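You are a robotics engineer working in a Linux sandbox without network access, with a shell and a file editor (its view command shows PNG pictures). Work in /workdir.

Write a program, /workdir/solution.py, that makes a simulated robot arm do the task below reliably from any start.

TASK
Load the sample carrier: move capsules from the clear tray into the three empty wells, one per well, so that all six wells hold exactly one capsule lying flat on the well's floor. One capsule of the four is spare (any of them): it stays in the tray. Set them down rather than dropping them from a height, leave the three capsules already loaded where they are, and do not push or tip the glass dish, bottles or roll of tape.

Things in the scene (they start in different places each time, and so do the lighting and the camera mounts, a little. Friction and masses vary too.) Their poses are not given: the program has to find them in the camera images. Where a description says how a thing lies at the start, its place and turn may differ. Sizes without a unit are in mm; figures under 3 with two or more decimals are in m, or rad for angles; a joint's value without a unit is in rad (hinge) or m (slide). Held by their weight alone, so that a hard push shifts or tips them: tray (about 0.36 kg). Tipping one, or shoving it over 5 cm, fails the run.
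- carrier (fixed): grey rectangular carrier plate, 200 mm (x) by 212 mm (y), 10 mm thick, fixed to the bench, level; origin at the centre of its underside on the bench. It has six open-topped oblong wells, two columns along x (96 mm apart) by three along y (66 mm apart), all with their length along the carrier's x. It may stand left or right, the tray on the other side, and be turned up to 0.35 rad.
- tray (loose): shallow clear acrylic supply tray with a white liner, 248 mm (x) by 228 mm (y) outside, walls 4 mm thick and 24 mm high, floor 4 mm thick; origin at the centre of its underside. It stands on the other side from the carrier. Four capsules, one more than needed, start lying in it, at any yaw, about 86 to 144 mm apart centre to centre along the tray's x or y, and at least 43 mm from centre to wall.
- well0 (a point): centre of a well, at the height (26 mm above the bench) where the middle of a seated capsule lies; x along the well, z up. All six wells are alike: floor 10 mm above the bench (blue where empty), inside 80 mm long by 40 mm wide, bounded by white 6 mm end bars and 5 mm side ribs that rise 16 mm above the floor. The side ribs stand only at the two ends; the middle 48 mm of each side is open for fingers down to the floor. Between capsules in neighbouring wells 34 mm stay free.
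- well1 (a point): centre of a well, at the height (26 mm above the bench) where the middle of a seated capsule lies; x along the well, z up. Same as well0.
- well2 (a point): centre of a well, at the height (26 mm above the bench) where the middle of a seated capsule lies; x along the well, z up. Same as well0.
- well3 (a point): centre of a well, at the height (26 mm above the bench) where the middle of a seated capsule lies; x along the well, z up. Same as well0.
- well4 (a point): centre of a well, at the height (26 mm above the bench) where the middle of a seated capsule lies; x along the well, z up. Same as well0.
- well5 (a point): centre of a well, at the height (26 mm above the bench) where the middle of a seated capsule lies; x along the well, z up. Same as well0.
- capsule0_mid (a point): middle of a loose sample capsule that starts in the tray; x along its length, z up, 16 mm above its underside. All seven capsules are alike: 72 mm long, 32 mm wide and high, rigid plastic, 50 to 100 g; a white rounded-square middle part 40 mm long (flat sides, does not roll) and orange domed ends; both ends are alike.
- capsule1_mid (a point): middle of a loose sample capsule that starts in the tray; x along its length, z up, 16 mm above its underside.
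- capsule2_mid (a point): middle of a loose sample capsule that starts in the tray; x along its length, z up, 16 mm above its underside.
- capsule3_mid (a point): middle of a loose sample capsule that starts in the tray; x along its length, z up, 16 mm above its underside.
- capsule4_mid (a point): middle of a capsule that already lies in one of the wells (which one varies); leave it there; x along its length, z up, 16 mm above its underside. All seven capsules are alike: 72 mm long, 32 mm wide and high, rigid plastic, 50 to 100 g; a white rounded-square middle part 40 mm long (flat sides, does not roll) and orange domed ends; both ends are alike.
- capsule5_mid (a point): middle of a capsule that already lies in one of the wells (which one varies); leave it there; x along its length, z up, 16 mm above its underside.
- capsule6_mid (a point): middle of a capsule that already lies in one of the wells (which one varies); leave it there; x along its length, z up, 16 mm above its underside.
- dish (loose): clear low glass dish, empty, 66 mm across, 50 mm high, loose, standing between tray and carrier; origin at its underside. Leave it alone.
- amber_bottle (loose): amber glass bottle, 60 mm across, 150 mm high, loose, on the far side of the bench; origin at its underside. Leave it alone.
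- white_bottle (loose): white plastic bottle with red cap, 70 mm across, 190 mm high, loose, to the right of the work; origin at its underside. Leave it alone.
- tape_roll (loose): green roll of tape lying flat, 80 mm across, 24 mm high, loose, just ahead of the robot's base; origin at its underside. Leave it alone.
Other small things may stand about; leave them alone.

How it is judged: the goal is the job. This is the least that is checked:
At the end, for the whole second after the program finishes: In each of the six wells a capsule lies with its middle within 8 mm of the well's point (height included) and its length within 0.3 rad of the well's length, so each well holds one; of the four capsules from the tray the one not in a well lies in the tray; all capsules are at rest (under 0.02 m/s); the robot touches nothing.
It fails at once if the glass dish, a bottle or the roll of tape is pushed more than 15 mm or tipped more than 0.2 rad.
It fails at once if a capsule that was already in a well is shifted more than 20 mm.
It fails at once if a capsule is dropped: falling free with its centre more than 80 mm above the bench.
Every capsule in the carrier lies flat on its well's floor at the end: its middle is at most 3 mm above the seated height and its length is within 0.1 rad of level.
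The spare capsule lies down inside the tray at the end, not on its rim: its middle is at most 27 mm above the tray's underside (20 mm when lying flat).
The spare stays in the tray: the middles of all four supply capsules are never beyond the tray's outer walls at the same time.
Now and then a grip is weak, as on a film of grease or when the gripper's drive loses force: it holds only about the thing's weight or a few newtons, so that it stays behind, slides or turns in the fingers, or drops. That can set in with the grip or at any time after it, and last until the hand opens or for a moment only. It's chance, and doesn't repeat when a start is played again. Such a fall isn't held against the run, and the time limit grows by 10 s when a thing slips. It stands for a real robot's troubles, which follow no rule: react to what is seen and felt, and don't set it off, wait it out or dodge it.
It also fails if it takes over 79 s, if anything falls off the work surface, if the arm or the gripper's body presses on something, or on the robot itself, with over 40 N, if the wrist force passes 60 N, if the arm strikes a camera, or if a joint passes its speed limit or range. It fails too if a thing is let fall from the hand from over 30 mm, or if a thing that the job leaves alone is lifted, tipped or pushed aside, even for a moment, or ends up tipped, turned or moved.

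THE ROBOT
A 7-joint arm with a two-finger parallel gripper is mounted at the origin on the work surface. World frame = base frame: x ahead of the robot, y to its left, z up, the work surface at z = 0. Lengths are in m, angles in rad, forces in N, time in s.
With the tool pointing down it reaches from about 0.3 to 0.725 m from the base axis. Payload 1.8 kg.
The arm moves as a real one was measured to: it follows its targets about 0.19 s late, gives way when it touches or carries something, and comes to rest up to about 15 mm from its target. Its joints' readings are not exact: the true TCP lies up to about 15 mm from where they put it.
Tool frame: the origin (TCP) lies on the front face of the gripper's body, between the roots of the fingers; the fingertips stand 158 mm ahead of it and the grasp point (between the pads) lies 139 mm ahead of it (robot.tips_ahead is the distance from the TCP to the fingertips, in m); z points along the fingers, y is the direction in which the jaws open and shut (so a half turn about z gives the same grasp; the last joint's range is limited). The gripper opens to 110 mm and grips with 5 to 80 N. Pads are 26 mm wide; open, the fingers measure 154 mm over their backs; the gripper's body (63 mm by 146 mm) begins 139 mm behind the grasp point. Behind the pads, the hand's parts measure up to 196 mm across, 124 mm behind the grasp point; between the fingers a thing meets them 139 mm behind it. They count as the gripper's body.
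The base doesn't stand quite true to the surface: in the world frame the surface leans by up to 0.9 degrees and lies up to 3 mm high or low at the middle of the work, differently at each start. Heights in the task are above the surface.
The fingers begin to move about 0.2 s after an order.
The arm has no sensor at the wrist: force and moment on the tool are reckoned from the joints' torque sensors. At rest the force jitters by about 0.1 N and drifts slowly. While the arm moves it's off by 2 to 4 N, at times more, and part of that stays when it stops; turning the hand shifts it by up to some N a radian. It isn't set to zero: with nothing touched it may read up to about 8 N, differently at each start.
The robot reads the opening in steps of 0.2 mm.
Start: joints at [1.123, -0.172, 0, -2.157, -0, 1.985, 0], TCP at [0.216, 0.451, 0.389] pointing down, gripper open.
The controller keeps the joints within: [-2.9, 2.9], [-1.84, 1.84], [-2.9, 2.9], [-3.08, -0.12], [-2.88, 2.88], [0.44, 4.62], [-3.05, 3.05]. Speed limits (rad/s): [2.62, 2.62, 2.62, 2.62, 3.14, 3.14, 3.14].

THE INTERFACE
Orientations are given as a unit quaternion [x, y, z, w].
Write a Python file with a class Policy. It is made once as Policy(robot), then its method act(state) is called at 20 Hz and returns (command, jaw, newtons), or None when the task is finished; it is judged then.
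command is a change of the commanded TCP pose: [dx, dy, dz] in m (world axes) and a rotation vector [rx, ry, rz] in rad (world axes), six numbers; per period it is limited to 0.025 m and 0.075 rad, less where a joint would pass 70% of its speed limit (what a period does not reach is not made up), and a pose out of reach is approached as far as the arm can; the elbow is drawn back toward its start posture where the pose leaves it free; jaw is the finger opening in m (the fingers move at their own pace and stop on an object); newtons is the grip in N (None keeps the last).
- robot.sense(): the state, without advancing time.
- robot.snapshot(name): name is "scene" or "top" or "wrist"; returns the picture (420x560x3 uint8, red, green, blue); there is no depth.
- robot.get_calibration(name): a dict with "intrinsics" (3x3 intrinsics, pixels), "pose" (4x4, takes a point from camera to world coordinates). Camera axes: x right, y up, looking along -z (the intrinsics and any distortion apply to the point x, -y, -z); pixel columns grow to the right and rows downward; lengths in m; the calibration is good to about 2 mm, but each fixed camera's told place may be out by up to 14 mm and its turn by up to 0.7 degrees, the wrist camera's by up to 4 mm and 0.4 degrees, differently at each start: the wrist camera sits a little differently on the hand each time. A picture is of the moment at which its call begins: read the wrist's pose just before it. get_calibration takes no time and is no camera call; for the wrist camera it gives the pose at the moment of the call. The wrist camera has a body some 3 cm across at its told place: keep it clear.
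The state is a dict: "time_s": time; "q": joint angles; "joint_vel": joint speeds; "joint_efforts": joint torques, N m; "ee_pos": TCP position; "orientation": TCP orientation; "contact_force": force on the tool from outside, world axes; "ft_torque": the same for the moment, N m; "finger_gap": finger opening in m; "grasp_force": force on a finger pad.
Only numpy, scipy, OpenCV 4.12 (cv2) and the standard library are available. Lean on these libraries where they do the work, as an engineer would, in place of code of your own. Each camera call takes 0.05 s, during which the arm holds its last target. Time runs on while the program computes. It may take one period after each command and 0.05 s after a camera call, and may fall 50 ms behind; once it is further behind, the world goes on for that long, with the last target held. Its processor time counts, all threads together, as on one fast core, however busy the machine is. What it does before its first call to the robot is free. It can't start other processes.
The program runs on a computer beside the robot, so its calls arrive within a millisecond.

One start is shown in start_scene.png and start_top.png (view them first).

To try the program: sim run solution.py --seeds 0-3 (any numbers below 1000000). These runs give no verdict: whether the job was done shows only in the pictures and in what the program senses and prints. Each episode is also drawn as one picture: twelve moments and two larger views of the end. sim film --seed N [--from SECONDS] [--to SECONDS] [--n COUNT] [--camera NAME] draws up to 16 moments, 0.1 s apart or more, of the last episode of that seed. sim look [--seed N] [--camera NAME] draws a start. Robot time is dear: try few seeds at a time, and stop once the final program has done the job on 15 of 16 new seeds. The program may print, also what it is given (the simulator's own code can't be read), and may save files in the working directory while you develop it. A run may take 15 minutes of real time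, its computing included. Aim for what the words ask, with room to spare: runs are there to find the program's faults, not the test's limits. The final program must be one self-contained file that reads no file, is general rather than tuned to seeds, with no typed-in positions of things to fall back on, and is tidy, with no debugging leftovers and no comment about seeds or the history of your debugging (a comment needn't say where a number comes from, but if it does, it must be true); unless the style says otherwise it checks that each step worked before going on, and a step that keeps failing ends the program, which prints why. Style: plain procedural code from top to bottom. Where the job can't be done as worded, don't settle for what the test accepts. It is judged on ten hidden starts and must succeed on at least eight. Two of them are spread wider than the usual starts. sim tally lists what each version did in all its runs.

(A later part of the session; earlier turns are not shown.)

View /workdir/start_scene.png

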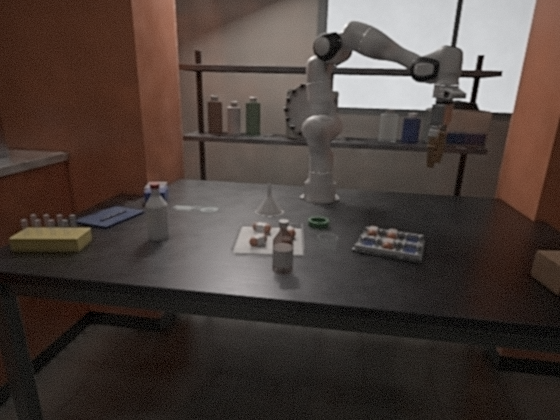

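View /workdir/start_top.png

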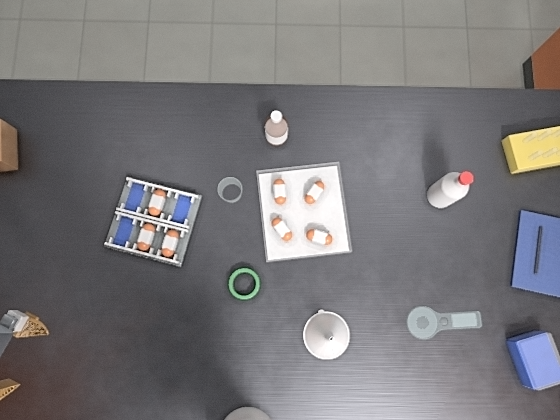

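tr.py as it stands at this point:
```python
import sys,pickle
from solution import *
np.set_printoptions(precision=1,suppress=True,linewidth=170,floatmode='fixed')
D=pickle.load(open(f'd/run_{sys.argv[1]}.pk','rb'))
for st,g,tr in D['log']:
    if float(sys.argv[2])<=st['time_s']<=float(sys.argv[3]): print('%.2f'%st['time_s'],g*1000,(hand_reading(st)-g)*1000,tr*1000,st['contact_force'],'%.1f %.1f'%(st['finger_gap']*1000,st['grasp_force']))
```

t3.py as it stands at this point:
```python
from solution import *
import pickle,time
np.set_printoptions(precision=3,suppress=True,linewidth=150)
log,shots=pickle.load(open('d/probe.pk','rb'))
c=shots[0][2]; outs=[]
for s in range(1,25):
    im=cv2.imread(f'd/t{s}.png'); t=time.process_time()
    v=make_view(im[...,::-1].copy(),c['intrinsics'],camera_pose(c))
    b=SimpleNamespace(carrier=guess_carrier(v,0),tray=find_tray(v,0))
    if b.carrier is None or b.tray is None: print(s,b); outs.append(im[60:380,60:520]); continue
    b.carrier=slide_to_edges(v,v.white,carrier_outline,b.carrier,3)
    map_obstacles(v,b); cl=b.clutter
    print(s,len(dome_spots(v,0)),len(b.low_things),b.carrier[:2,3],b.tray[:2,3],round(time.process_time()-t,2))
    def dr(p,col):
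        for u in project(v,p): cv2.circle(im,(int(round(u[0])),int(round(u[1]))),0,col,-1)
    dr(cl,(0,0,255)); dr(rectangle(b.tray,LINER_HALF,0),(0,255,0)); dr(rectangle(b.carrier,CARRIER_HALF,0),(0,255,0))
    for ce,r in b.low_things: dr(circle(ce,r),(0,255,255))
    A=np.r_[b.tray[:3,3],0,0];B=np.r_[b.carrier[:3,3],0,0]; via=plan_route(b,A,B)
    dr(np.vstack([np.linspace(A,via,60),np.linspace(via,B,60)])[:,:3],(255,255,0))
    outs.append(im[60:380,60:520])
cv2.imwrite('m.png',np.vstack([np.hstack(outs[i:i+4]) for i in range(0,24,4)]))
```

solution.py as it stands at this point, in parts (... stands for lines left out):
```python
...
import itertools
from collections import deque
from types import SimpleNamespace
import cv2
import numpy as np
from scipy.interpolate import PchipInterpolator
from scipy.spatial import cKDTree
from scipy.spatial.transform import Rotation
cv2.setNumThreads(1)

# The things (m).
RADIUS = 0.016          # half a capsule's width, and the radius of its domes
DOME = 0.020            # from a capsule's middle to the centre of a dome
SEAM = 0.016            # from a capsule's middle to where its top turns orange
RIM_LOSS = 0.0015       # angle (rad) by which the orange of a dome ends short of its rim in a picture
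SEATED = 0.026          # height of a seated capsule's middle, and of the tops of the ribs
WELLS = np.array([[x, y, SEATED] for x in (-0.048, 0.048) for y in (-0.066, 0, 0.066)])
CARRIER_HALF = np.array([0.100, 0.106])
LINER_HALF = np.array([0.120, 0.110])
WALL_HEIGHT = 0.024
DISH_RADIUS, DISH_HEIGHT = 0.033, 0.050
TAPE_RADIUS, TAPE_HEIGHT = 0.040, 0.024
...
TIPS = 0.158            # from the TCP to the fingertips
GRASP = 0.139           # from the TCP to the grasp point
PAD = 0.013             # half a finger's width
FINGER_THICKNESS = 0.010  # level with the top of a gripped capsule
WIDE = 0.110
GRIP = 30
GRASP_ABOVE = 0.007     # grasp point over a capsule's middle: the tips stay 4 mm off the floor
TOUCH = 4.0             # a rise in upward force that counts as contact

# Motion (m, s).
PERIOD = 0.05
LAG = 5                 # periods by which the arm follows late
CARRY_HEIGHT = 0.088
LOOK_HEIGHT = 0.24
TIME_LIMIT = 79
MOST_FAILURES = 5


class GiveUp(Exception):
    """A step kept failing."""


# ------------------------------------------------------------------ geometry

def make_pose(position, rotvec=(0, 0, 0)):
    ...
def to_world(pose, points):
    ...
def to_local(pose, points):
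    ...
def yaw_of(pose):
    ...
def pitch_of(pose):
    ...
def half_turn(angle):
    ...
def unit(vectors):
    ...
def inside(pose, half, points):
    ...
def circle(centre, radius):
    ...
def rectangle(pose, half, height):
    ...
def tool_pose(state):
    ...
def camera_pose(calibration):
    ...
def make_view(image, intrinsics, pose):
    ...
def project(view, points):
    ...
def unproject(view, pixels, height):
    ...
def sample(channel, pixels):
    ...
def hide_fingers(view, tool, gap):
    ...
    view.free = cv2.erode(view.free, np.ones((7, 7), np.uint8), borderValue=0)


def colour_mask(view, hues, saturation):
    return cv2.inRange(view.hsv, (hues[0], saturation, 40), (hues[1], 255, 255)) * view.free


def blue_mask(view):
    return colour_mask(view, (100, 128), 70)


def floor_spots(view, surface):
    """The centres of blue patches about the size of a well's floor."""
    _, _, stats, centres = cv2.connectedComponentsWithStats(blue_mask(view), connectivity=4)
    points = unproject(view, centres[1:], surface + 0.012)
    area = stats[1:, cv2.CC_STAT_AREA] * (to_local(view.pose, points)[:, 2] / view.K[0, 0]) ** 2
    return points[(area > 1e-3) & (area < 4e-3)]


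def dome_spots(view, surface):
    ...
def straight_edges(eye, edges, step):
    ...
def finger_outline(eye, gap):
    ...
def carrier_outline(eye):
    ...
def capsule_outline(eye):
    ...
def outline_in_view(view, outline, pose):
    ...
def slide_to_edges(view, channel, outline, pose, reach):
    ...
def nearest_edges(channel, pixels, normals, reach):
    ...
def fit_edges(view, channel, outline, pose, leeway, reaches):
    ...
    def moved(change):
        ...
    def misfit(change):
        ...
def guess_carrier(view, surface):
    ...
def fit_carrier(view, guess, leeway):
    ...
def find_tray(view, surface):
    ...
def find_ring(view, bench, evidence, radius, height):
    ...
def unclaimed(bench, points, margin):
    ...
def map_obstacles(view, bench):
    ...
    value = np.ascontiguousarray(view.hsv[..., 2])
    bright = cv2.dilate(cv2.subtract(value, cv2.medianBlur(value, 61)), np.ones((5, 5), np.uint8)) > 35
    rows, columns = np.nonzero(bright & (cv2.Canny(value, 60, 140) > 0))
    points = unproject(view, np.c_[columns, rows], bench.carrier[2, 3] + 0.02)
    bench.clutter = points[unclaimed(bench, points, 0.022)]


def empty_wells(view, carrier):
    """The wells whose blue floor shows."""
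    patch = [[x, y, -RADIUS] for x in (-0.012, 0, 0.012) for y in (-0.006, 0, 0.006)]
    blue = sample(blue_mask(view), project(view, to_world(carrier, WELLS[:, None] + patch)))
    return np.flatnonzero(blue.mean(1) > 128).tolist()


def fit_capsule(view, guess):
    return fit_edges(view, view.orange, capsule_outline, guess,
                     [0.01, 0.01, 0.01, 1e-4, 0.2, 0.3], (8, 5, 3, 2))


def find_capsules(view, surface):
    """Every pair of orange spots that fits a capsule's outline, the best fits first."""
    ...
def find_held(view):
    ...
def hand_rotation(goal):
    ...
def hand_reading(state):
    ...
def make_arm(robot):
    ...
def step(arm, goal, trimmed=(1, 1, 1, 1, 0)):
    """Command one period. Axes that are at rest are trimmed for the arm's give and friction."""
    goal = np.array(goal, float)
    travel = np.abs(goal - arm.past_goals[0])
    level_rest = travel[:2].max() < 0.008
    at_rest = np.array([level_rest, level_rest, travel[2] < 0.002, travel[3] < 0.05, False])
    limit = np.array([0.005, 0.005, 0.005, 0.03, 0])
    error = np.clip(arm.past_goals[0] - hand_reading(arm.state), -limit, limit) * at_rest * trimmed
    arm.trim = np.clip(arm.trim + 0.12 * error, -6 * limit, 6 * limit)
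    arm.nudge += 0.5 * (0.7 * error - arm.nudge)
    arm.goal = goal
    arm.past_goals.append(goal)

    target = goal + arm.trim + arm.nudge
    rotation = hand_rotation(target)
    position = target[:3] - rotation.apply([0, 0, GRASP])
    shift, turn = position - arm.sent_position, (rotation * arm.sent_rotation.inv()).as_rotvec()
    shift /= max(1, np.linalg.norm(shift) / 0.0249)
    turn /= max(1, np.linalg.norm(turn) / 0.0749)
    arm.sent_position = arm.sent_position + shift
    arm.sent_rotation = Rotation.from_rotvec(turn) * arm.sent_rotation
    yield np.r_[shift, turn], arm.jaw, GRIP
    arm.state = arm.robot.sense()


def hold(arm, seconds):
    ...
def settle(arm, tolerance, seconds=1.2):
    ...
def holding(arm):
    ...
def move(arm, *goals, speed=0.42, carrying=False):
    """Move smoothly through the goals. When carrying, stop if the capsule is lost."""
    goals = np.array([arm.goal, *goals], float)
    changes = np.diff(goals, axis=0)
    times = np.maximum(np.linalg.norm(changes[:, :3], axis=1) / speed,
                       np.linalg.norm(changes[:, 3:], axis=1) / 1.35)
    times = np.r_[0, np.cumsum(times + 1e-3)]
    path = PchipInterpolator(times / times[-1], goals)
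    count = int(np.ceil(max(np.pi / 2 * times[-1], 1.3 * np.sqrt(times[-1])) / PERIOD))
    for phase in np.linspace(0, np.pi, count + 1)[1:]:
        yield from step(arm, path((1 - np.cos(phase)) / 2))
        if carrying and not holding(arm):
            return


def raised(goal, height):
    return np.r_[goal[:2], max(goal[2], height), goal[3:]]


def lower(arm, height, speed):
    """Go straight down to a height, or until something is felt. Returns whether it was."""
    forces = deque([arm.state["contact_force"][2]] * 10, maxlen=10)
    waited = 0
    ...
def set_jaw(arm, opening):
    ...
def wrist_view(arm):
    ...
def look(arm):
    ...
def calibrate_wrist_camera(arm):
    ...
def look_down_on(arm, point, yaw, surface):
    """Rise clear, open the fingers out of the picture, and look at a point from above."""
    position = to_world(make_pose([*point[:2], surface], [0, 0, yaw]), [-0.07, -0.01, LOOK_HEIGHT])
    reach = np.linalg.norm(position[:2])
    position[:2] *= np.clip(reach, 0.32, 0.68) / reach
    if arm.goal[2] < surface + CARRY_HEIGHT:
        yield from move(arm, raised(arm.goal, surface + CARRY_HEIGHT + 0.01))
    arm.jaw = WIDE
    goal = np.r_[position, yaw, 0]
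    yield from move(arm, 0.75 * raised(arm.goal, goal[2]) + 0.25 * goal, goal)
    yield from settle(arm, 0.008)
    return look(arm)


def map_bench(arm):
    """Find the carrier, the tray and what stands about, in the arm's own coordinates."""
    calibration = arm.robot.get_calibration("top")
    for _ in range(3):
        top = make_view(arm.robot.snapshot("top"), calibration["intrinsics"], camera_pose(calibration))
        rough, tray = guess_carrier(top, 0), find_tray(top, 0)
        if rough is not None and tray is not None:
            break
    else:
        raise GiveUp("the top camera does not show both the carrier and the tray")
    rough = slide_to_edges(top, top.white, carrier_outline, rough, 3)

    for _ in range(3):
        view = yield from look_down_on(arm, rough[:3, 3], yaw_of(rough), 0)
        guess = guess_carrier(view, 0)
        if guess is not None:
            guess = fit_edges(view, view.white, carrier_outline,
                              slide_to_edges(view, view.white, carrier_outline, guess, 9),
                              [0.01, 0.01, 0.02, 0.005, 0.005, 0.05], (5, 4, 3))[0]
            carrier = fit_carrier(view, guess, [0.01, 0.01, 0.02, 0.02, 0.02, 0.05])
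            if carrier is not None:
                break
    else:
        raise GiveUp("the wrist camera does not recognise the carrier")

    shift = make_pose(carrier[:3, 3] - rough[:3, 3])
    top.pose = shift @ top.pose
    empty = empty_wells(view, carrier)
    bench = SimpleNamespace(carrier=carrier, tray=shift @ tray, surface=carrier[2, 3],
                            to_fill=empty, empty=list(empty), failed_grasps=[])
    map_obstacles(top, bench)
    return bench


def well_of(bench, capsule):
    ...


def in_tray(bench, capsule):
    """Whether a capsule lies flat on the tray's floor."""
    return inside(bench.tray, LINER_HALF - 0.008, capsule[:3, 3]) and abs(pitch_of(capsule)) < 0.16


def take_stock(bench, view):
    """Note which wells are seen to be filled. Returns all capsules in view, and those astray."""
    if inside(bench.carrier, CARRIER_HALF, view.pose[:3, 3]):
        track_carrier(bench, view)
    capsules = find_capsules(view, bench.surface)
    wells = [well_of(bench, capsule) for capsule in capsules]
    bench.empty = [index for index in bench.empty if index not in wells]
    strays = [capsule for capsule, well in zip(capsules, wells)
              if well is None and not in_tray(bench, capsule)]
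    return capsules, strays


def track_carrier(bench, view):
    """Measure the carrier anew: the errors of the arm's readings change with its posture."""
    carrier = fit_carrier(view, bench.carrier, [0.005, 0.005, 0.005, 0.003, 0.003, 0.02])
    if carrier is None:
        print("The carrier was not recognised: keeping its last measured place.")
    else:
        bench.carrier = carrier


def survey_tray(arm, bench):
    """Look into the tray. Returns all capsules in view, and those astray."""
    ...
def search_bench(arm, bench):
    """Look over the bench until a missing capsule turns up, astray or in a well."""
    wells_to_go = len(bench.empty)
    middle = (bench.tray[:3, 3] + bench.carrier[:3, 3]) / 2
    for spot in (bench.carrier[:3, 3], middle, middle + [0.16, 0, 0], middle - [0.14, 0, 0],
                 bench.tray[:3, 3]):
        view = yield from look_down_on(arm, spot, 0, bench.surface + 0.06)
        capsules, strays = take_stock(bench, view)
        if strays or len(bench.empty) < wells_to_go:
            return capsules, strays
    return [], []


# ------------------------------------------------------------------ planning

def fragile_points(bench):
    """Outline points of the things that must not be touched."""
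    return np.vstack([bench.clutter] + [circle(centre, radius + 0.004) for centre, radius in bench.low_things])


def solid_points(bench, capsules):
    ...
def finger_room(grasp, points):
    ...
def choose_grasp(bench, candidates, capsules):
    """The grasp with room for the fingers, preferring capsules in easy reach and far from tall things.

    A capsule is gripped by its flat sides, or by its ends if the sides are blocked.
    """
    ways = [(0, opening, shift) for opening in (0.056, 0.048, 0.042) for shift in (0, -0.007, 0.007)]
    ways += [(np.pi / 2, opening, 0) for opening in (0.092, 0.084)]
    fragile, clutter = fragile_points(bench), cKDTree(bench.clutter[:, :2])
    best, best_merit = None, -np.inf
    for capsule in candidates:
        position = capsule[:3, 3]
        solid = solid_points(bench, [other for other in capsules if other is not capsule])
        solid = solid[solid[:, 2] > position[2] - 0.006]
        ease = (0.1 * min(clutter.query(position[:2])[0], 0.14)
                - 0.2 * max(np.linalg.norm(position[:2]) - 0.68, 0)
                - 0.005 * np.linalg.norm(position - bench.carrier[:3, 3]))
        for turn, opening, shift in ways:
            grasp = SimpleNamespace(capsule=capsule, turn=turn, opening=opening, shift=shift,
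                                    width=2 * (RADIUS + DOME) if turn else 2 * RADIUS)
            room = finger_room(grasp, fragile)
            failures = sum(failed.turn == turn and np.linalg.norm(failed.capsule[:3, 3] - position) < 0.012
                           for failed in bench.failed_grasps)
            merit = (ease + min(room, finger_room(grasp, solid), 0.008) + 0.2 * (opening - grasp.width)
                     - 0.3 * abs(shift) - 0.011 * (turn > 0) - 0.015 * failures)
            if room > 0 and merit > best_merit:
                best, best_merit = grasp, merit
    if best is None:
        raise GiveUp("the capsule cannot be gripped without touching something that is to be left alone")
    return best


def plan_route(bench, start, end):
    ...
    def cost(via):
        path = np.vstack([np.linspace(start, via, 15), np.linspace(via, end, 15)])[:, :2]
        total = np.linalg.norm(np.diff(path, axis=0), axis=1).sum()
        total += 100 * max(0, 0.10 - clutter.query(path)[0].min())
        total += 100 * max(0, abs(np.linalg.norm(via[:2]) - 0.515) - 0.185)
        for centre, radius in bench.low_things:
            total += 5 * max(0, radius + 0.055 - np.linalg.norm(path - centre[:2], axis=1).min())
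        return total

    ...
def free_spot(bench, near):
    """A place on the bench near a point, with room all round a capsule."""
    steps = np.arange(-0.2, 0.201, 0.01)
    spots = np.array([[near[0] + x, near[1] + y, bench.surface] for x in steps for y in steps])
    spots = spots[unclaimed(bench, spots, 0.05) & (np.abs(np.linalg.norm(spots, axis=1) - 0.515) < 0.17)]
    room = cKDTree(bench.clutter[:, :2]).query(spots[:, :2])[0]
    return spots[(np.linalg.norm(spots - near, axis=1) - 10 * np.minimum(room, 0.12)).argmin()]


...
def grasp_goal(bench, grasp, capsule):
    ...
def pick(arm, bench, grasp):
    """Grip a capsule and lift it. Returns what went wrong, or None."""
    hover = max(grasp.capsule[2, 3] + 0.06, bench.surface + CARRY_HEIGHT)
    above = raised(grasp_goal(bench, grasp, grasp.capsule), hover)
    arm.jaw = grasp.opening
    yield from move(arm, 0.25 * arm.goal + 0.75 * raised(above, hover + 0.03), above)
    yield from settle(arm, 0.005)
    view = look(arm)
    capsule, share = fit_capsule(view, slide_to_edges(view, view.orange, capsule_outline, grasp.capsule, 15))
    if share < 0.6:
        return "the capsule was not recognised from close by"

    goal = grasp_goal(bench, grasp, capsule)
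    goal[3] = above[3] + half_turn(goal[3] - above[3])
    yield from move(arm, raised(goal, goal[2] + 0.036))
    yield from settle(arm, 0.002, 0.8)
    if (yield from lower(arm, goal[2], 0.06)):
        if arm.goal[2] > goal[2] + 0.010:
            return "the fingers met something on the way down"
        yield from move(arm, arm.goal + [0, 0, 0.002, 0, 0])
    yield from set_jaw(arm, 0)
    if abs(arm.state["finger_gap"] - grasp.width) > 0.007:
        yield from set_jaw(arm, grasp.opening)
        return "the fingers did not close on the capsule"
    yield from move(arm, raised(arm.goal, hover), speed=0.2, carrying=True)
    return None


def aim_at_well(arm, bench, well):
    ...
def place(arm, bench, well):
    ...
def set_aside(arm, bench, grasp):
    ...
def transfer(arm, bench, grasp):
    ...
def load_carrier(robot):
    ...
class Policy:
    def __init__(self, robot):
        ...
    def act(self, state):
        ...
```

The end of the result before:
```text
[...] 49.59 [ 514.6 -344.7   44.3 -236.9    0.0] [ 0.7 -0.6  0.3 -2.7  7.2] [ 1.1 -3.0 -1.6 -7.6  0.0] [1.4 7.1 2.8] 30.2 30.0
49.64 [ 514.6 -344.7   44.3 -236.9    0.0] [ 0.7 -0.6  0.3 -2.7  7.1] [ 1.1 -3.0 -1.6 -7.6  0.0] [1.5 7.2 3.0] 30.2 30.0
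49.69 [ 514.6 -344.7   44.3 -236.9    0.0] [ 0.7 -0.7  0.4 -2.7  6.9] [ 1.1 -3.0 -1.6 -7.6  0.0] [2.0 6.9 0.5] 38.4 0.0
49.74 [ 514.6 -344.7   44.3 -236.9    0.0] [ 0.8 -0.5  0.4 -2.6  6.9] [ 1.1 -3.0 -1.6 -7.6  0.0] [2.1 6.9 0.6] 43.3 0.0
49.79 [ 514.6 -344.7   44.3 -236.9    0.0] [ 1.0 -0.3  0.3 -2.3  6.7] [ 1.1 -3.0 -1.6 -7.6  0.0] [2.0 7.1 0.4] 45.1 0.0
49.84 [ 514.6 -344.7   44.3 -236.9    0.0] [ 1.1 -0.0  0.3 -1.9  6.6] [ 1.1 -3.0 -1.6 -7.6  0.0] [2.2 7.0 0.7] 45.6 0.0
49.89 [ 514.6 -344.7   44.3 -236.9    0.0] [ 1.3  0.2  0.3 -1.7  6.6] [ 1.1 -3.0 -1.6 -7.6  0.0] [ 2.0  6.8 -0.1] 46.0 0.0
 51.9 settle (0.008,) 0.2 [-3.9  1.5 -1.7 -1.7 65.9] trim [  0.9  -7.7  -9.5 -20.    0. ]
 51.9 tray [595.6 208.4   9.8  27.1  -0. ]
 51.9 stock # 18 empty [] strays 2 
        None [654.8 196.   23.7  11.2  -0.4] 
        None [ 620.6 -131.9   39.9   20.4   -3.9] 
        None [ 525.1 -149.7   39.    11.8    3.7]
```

```bash
cd /workdir; cat > js.py <<'E'
import pickle,glob,numpy as np
np.set_printoptions(precision=2,suppress=True,linewidth=170)
for f in sorted(glob.glob('d/run_*.pk')):
    D=pickle.load(open(f,'rb')); v=np.array([s['joint_vel'] for s,_,_ in D['log']])/[2.62,2.62,2.62,2.62,3.14,3.14,3.14]; t=np.array([s['time_s'] for s,_,_ in D['log']]); q=np.array([s['q'] for s,_,_ in D['log']])
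    print(f,np.abs(v).max(0),t[np.abs(v).argmax(0)],q.min(0)[[3,5,6]],q.max(0)[[3,5,6]])
E
python3 js.py; python3 tr.py 988_3452 50.6 52.2 | cut -c1-90
```

```text
d/run_988_3452.pk [0.27 0.36 0.21 0.41 0.11 0.31 0.61] [ 1.77  6.12  4.32 25.77  2.73 12.87 56.62] [-2.55  1.88 -0.4 ] [-1.53  2.52  1.51]
d/run_988_4646.pk [0.26 0.28 0.21 0.44 0.11 0.27 0.42] [ 1.75 35.19  4.34 35.19  2.65 66.29 28.99] [-2.52  1.84 -0.83] [-1.4   2.5   1.41]
d/run_988_9494.pk [0.23 0.36 0.2  0.48 0.69 0.43 0.66] [ 1.71 49.33  4.18 49.48 22.98 22.68 22.98] [-2.48  1.46 -1.8 ] [-1.14  2.91  1.12]
d/run_988_9722.pk [0.22 0.35 0.19 0.26 0.1  0.31 0.38] [ 0.95 37.53 35.48 34.13  4.38 11.58 13.28] [-2.5   1.97 -0.7 ] [-1.84  2.56  1.4 ]
50.62 [504.2 129.3 250.2 212.8   0.0] [-9.9 -1.8 -0.8 -1.4  5.5] [-1.2  1.2 -1.3 -9.7  0.0
50.67 [504.2 129.3 250.2 212.8   0.0] [-8.8 -1.8 -1.1 -2.1  6.0] [-0.6  1.4 -1.2 -9.4  0.0
50.72 [504.2 129.3 250.1 210.0   0.0] [-7.6 -1.6 -1.3  0.1  6.1] [ 0.0  1.6 -1.0 -9.1  0.0
50.82 [504.2 129.0 249.9 201.6   0.0] [-5.1 -0.7 -0.9  8.1  5.3] [ 0.6  1.7 -0.9 -8.7  0.0
50.87 [504.2 128.7 249.6 187.7   0.0] [-4.0  0.1 -0.4 22.1  4.6] [ 1.1  1.8 -0.8 -8.4  0.0
50.92 [504.2 128.1 249.1 168.4   0.0] [-3.1  1.1  0.4 41.7  4.0] [ 1.5  1.8 -0.7 -8.0  0.0
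50.97 [504.1 127.5 248.4 143.7   0.0] [-2.3  2.0  1.3 65.1  3.4] [ 1.8  1.8 -0.6 -8.0  0.0
51.02 [504.1 126.7 247.4 114.0   0.0] [-1.7  3.0  2.4 89.5  2.9] [ 2.0  1.8 -0.6 -8.0  0.0
51.07 [504.1 125.7 246.2  79.4   0.0] [ -1.3   3.8   3.7 114.0   2.9] [ 2.1  1.7 -0.6 -8.0
51.12 [504.1 124.7 244.5  40.1   0.0] [ -1.2   4.4   5.1 137.9   3.4] [ 2.3  1.7 -0.6 -8.0
51.17 [504.1 123.5 242.5  -3.5   0.0] [ -1.1   5.0   6.9 161.0   4.1] [ 2.4  1.6 -0.6 -8.0
51.22 [504.1 122.2 240.0 -51.2   0.0] [ -1.0   5.5   9.0 183.2   5.0] [ 2.5  1.6 -0.6 -8.0
51.27 [ 504.1  120.8  237.1 -102.6    0.0] [ -0.8   6.1  11.4 204.3   6.2] [ 2.6  1.6 -0.6
51.32 [ 504.1  119.3  233.6 -157.2    0.0] [ -0.6   6.7  14.2 224.0   7.5] [ 2.7  1.5 -0.6
51.37 [ 504.1  117.8  229.7 -214.9    0.0] [ -0.1   7.3  17.2 242.2   8.3] [ 2.7  1.5 -0.6
51.42 [ 504.1  116.1  225.2 -275.0    0.0] [  0.6   8.0  20.2 258.8   8.6] [ 2.7  1.4 -0.6
51.47 [ 504.0  114.5  220.2 -337.2    0.0] [  1.3   8.6  23.0 273.6   8.7] [ 2.5  1.3 -0.6
51.52 [ 504.0  112.7  214.8 -401.0    0.0] [  1.8   9.1  25.6 286.4   8.9] [ 2.5  1.3 -0.6
51.57 [ 504.0  111.0  209.0 -466.0    0.0] [  2.2   9.6  27.9 297.2   9.4] [ 2.5  1.3 -0.6
51.62 [ 504.0  109.2  202.8 -531.7    0.0] [  2.3   9.8  29.8 305.9  10.0] [ 2.5  1.3 -0.6
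51.67 [ 504.0  107.4  196.4 -597.6    0.0] [  2.3  10.1  31.5 312.4  10.8] [ 2.5  1.3 -0.6
51.72 [ 504.0  105.6  189.7 -663.3    0.0] [  2.2  10.3  32.8 316.6  11.6] [ 2.5  1.3 -0.6
51.77 [ 504.0  103.9  183.0 -728.3    0.0] [  2.2  10.6  33.9 318.6  12.4] [ 2.5  1.3 -0.6
51.82 [ 503.9  102.2  176.2 -792.0    0.0] [  2.2  10.7  34.6 318.3  13.2] [ 2.5  1.3 -0.6
51.87 [ 503.9  100.5  169.5 -854.2    0.0] [  2.2  10.8  35.0 315.8  13.9] [ 2.5  1.3 -0.6
51.92 [ 503.9   98.9  162.9 -914.2    0.0] [  2.1  10.8  34.9 311.0  14.4] [ 2.5  1.3 -0.6
51.97 [ 503.9   97.3  156.5 -971.7    0.0] [  2.1  10.6  34.5 304.1  14.9] [ 2.5  1.3 -0.6
52.02 [  503.9    95.8   149.6 -1026.3     0.0] [  2.0  10.3  34.5 294.9  15.3] [ 2.5  1.3
52.07 [  503.9    94.4   142.3 -1077.5     0.0] [  1.9   9.9  34.8 283.6  15.7] [ 2.3  1.0
52.12 [  503.9    93.1   135.0 -1125.0     0.0] [  1.8   9.4  35.3 270.3  15.9] [ 2.1  0.8
52.17 [  503.9    92.0   127.9 -1168.5     0.0] [  1.7   8.9  35.5 255.1  16.0] [ 1.9  0.5
```

```bash
cd /workdir; python3 - <<'E'
s=open('solution.py').read()
def rep(a,b):
    global s
    assert s.count(a)==1,a
    s=s.replace(a,b)
def between(a,b,new):
    global s
    i=s.index(a); j=s.index(b,i); s=s[:i]+new+s[j:]
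between("def blue_mask","def floor_spots","")
rep("_, _, stats, centres = cv2.connectedComponentsWithStats(blue_mask(view), connectivity=4)","mask = colour_mask(view, (100, 128), 65)\n    _, _, stats, centres = cv2.connectedComponentsWithStats(mask, connectivity=4)")
between("def empty_wells","def fit_capsule",'''def empty_wells(view, carrier):
    """The three wells whose blue floor shows, or None if they do not stand out from the others."""
    patch = [[x, y, -RADIUS] for x in (-0.012, 0, 0.012) for y in (-0.006, 0, 0.006)]
    warmth = np.median(sample(view.warm, project(view, to_world(carrier, WELLS[:, None] + patch))), 1)
    order = warmth.argsort()
    return sorted(order[:3].tolist()) if warmth[order[3]] - warmth[order[2]] > 12 else None


''')
between("def map_bench","def take_stock",'''def locate_carrier(view):
    """The carrier's pose from a close view, without relying on an earlier measurement."""
    guess = guess_carrier(view, 0)
    if guess is None:
        return None
    guess = slide_to_edges(view, view.white, carrier_outline, guess, 9)
    guess, _ = fit_edges(view, view.white, carrier_outline, guess,
                         [0.01, 0.01, 0.02, 0.005, 0.005, 0.05], (5, 4, 3))
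    return fit_carrier(view, guess, [0.01, 0.01, 0.02, 0.02, 0.02, 0.05])


def map_bench(arm):
    """Find the carrier, the tray and what stands about, in the arm's own coordinates."""
    calibration = arm.robot.get_calibration("top")
    for _ in range(3):
        top = make_view(arm.robot.snapshot("top"), calibration["intrinsics"], camera_pose(calibration))
        rough, tray = guess_carrier(top, 0), find_tray(top, 0)
        if rough is not None and tray is not None:
            break
    else:
        raise GiveUp("the top camera does not show both the carrier and the tray")
    rough = slide_to_edges(top, top.white, carrier_outline, rough, 3)

    for back in (0, 0.03, -0.03):
        view = yield from look_down_on(arm, to_world(rough, [-back, 0, 0]), yaw_of(rough), abs(back))
        carrier = locate_carrier(view)
        empty = None if carrier is None else empty_wells(view, carrier)
        if empty:
            break
    else:
        raise GiveUp("the wrist camera does not show the carrier with three empty wells")

    shift = make_pose(carrier[:3, 3] - rough[:3, 3])
    top.pose = shift @ top.pose
    bench = SimpleNamespace(carrier=carrier, tray=shift @ tray, surface=carrier[2, 3],
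                            empty=empty, failed_grasps=[])
    map_obstacles(top, bench)
    return bench


def well_of(bench, capsule):
    """The well that a capsule is seated in, or None. A well known to be filled is judged leniently."""
    local = np.linalg.inv(bench.carrier) @ capsule
    index = np.linalg.norm(WELLS - local[:3, 3], axis=1).argmin()
    offset = np.abs(local[:3, 3] - WELLS[index])
    if index not in bench.empty:
        return index if (offset < [0.014, 0.014, 0.02]).all() else None
    aligned = abs(half_turn(yaw_of(local))) < 0.22 and abs(pitch_of(local)) < 0.11
    return index if aligned and (offset < [0.0065, 0.0065, 0.011]).all() else None


def in_tray(bench, capsule):
    """Whether a capsule lies flat on the tray's floor."""
    return inside(bench.tray, LINER_HALF - 0.008, capsule[:3, 3]) and abs(pitch_of(capsule)) < 0.16


''')
between("def take_stock","def track_carrier",'''def take_stock(bench, view):
    """Note which wells are seen to be filled. Returns the capsules in view, and those astray.

    Capsules on the carrier are judged only from straight above it.
    """
    capsules = find_capsules(view, bench.surface)
    if inside(bench.carrier, CARRIER_HALF, view.pose[:3, 3]):
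        track_carrier(bench, view)
        judged = capsules
    else:
        judged = [capsule for capsule in capsules if not inside(bench.carrier, CARRIER_HALF, capsule[:3, 3])]
    wells = [well_of(bench, capsule) for capsule in judged]
    bench.empty = [index for index in bench.empty if index not in wells]
    strays = [capsule for capsule, well in zip(judged, wells) if well is None and not in_tray(bench, capsule)]
    return capsules, strays


''')
rep('''    for spot in (bench.carrier[:3, 3], middle, middle + [0.16, 0, 0], middle - [0.14, 0, 0],
                 bench.tray[:3, 3]):
        view = yield from look_down_on(arm, spot, 0, bench.surface + 0.06)
''','''    for spot, higher in ((bench.carrier[:3, 3], 0), (middle, 0.06), (middle + [0.16, 0, 0], 0.06),
                         (middle - [0.14, 0, 0], 0.06), (bench.tray[:3, 3], 0.06)):
        view = yield from look_down_on(arm, spot, yaw_of(bench.carrier), bench.surface + higher)
''')
rep("np.clip(reach, 0.32, 0.68)","np.clip(reach, 0.32, 0.65)")
rep('''    times = np.maximum(np.linalg.norm(changes[:, :3], axis=1) / speed,
                       np.linalg.norm(changes[:, 3:], axis=1) / 1.35)
''','''    twists = changes[:, 3] - np.diff(np.arctan2(goals[:, 1], goals[:, 0]))
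    times = np.max([np.linalg.norm(changes[:, :3], axis=1) / speed, np.abs(changes[:, 3]) / 1.35,
                    np.abs(twists) / 1.45, np.abs(changes[:, 4]) / 0.45], axis=0)
''')
rep('''    arm.goal = goal
    arm.past_goals.append(goal)
''','''    if at_rest[:4].all() and travel[4] < 0.01:
        # A lean beyond what friction explains means that the controller cut a command short.
        lean = (Rotation.from_quat(arm.state["orientation"]) * hand_rotation(goal).inv()).as_rotvec()[:2]
        excess = lean - np.clip(lean, -0.03, 0.03)
        arm.sent_rotation = Rotation.from_rotvec([*(0.1 * excess), 0]) * arm.sent_rotation
    arm.goal = goal
    arm.past_goals.append(goal)
''')
rep('''    """Command one period. Axes that are at rest are trimmed for the arm's give and friction."""''','''    """Command one period toward a goal.

    Axes at rest are corrected for the arm's give and friction, by the summed error (trim) and
    the present one (nudge).
    """''')
rep('''    goal[3] = above[3] + half_turn(goal[3] - above[3])
''','''    goal[3] = above[3] + half_turn(goal[3] - above[3])
    if not in_tray(bench, capsule):
        goal[2] -= DARK_GROUND_RISE
''')
rep("SEATED = 0.026 ","DARK_GROUND_RISE = 0.003  # by how much a capsule is measured too high on a dark ground\nSEATED = 0.026 ")
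rep('''        total += 100 * max(0, abs(np.linalg.norm(via[:2]) - 0.515) - 0.185)
''','''        total += 100 * out_of_reach(via)
''')
rep("(np.abs(np.linalg.norm(spots, axis=1) - 0.515) < 0.17)","(out_of_reach(spots) == 0)")
rep("- 0.2 * max(np.linalg.norm(position[:2]) - 0.68, 0)","- 0.2 * out_of_reach(position)")
rep('''def fragile_points''','''def out_of_reach(points):
    """How far points lie outside the ring in which the arm works with ease."""
    distance = np.linalg.norm(points[..., :2], axis=-1)
    return np.abs(distance - np.clip(distance, 0.33, 0.68))


def fragile_points''')
rep("TIME_LIMIT = 79\nMOST_FAILURES = 5\n","\nTIME_LIMIT = 79\nMOST_FAILURES = 5\n")
rep('''def raised(goal, height):
''','''def raised(goal, height):
    """The goal, at no less than a height."""
''')
open('solution.py','w').write(s)
E
python3 -m pyflakes solution.py 2>/dev/null; awk 'length>112' solution.py; python3 t3.py | grep -c " 2 \["; python3 - <<'E'
from solution import *
import pickle,glob
for f in glob.glob('d/run_*.pk')+glob.glob('d/old/*.pk'):
    s=pickle.load(open(f,'rb'))['shots'][2]; v=make_view(s['im'],s['K'],s['pose']); hide_fingers(v,tool_pose(s['st']),s['st']['finger_gap'])
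    c=locate_carrier(v); print(f,empty_wells(v,c),len(floor_spots(v,0)),len(dome_spots(v,0)),np.sort(sample(v.warm,project(v,to_world(c,WELLS[None]-[0,0,.016])))).round())
E
sed -n 1,60p solution.py; mv d/run_* d/old/; cat solution.py tail.py > dbg.py; sim run dbg.py --seeds 20-23
```

```text
24
d/run_988_3452.pk [2, 3, 5] 3 6 [[-119. -119. -111.    3.    4.    5.]]
d/run_988_9494.pk [1, 2, 5] 3 6 [[-96. -91. -90.  15.  15.  16.]]
d/run_988_9722.pk [0, 2, 3] 3 6 [[-111.  -93.  -87.   14.   18.   19.]]
d/run_988_4646.pk [0, 2, 3] 3 7 [[-112. -107. -104.    7.    8.   10.]]
d/old/run_988_2737.pk [2, 3, 5] 3 6 [[-113. -108. -106.   11.   11.   12.]]
d/old/run_988_2425.pk [0, 3, 5] 3 8 [[-109.  -91.  -86.    6.    6.    6.]]
d/old/run_988_1740.pk [0, 2, 4] 4 6 [[-118. -117. -109.    8.    8.   10.]]
d/old/run_988_9191.pk [2, 3, 5] 3 9 [[-89. -89. -79.  12.  12.  12.]]
d/old/run_988_957.pk [0, 2, 3] 3 7 [[-124. -118. -112.    5.    5.    7.]]
"""Load the empty wells of the sample carrier with capsules from the tray.

The top camera gives a rough map of the bench. Everything the fingers act on is measured with the
wrist camera, by fitting its known outline to the edges in the picture, so that the errors of the
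arm's readings cancel. Steps that move the arm are generators that yield one command per period.
The job itself is load_carrier(), at the end.
"""
import itertools
from collections import deque
from types import SimpleNamespace

import cv2
import numpy as np
from scipy.interpolate import PchipInterpolator
from scipy.spatial import cKDTree
from scipy.spatial.transform import Rotation

cv2.setNumThreads(1)

# The things (m).
RADIUS = 0.016          # half a capsule's width, and the radius of its domes
DOME = 0.020            # from a capsule's middle to the centre of a dome
SEAM = 0.016            # from a capsule's middle to where its top turns orange
RIM_LOSS = 0.0015       # angle (rad) by which the orange of a dome ends short of its rim in a picture
DARK_GROUND_RISE = 0.003  # by how much a capsule is measured too high on a dark ground
SEATED = 0.026          # height of a seated capsule's middle, and of the tops of the ribs
WELLS = np.array([[x, y, SEATED] for x in (-0.048, 0.048) for y in (-0.066, 0, 0.066)])
CARRIER_HALF = np.array([0.100, 0.106])
LINER_HALF = np.array([0.120, 0.110])
WALL_HEIGHT = 0.024
DISH_RADIUS, DISH_HEIGHT = 0.033, 0.050
TAPE_RADIUS, TAPE_HEIGHT = 0.040, 0.024

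# The hand (m, N). Goals are given for the grasp point.
TIPS = 0.158            # from the TCP to the fingertips
GRASP = 0.139           # from the TCP to the grasp point
PAD = 0.013             # half a finger's width
FINGER_THICKNESS = 0.010  # level with the top of a gripped capsule
WIDE = 0.110
GRIP = 30
GRASP_ABOVE = 0.007     # grasp point over a capsule's middle: the tips stay 4 mm off the floor
TOUCH = 4.0             # a rise in upward force that counts as contact

# Motion (m, s).
PERIOD = 0.05
LAG = 5                 # periods by which the arm follows late
CARRY_HEIGHT = 0.088
LOOK_HEIGHT = 0.24

TIME_LIMIT = 79
MOST_FAILURES = 5


class GiveUp(Exception):
    """A step kept failing."""


# ------------------------------------------------------------------ geometry

def make_pose(position, rotvec=(0, 0, 0)):
seed 20: ran (53.42 s, 0.07 s of it while the program computed)
  peaks (forces smoothed over 0.04 s; joint_speed as a share of its limit): {'wrist_N': 7.36, 'joint_speed': 0.47}
  printed:
    All six wells are loaded.
    The spare lies in the tray.
    log 988_2836
seed 21: ran (51.58 s, 0.28 s of it while the program computed)
  peaks (forces smoothed over 0.04 s; joint_speed as a share of its limit): {'wrist_N': 9.46, 'joint_speed': 0.42}
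  printed:
    All six wells are loaded.
    The spare lies in the tray.
    log 988_9651
seed 22: ran (51.13 s, 0.28 s of it while the program computed)
  peaks (forces smoothed over 0.04 s; joint_speed as a share of its limit): {'wrist_N': 10.69, 'joint_speed': 0.38}
  printed:
    All six wells are loaded.
    The spare lies in the tray.
    log 988_8038
seed 23: ran (57.27 s, 0.12 s of it while the program computed)
  peaks (forces smoothed over 0.04 s; joint_speed as a share of its limit): {'wrist_N': 7.68, 'joint_speed': 0.43}
  printed:
    No well filled: the capsule slipped out of the fingers.
    All six wells are loaded.
    The spare lies in the tray.
    log 988_6416
seed 20 drawn, picture: /workdir/pics/film_14_20.png
seed 21 drawn, picture: /workdir/pics/film_14_21.png
seed 22 drawn, picture: /workdir/pics/film_14_22.png
seed 23 drawn, picture: /workdir/pics/film_14_23.png
4 run
```

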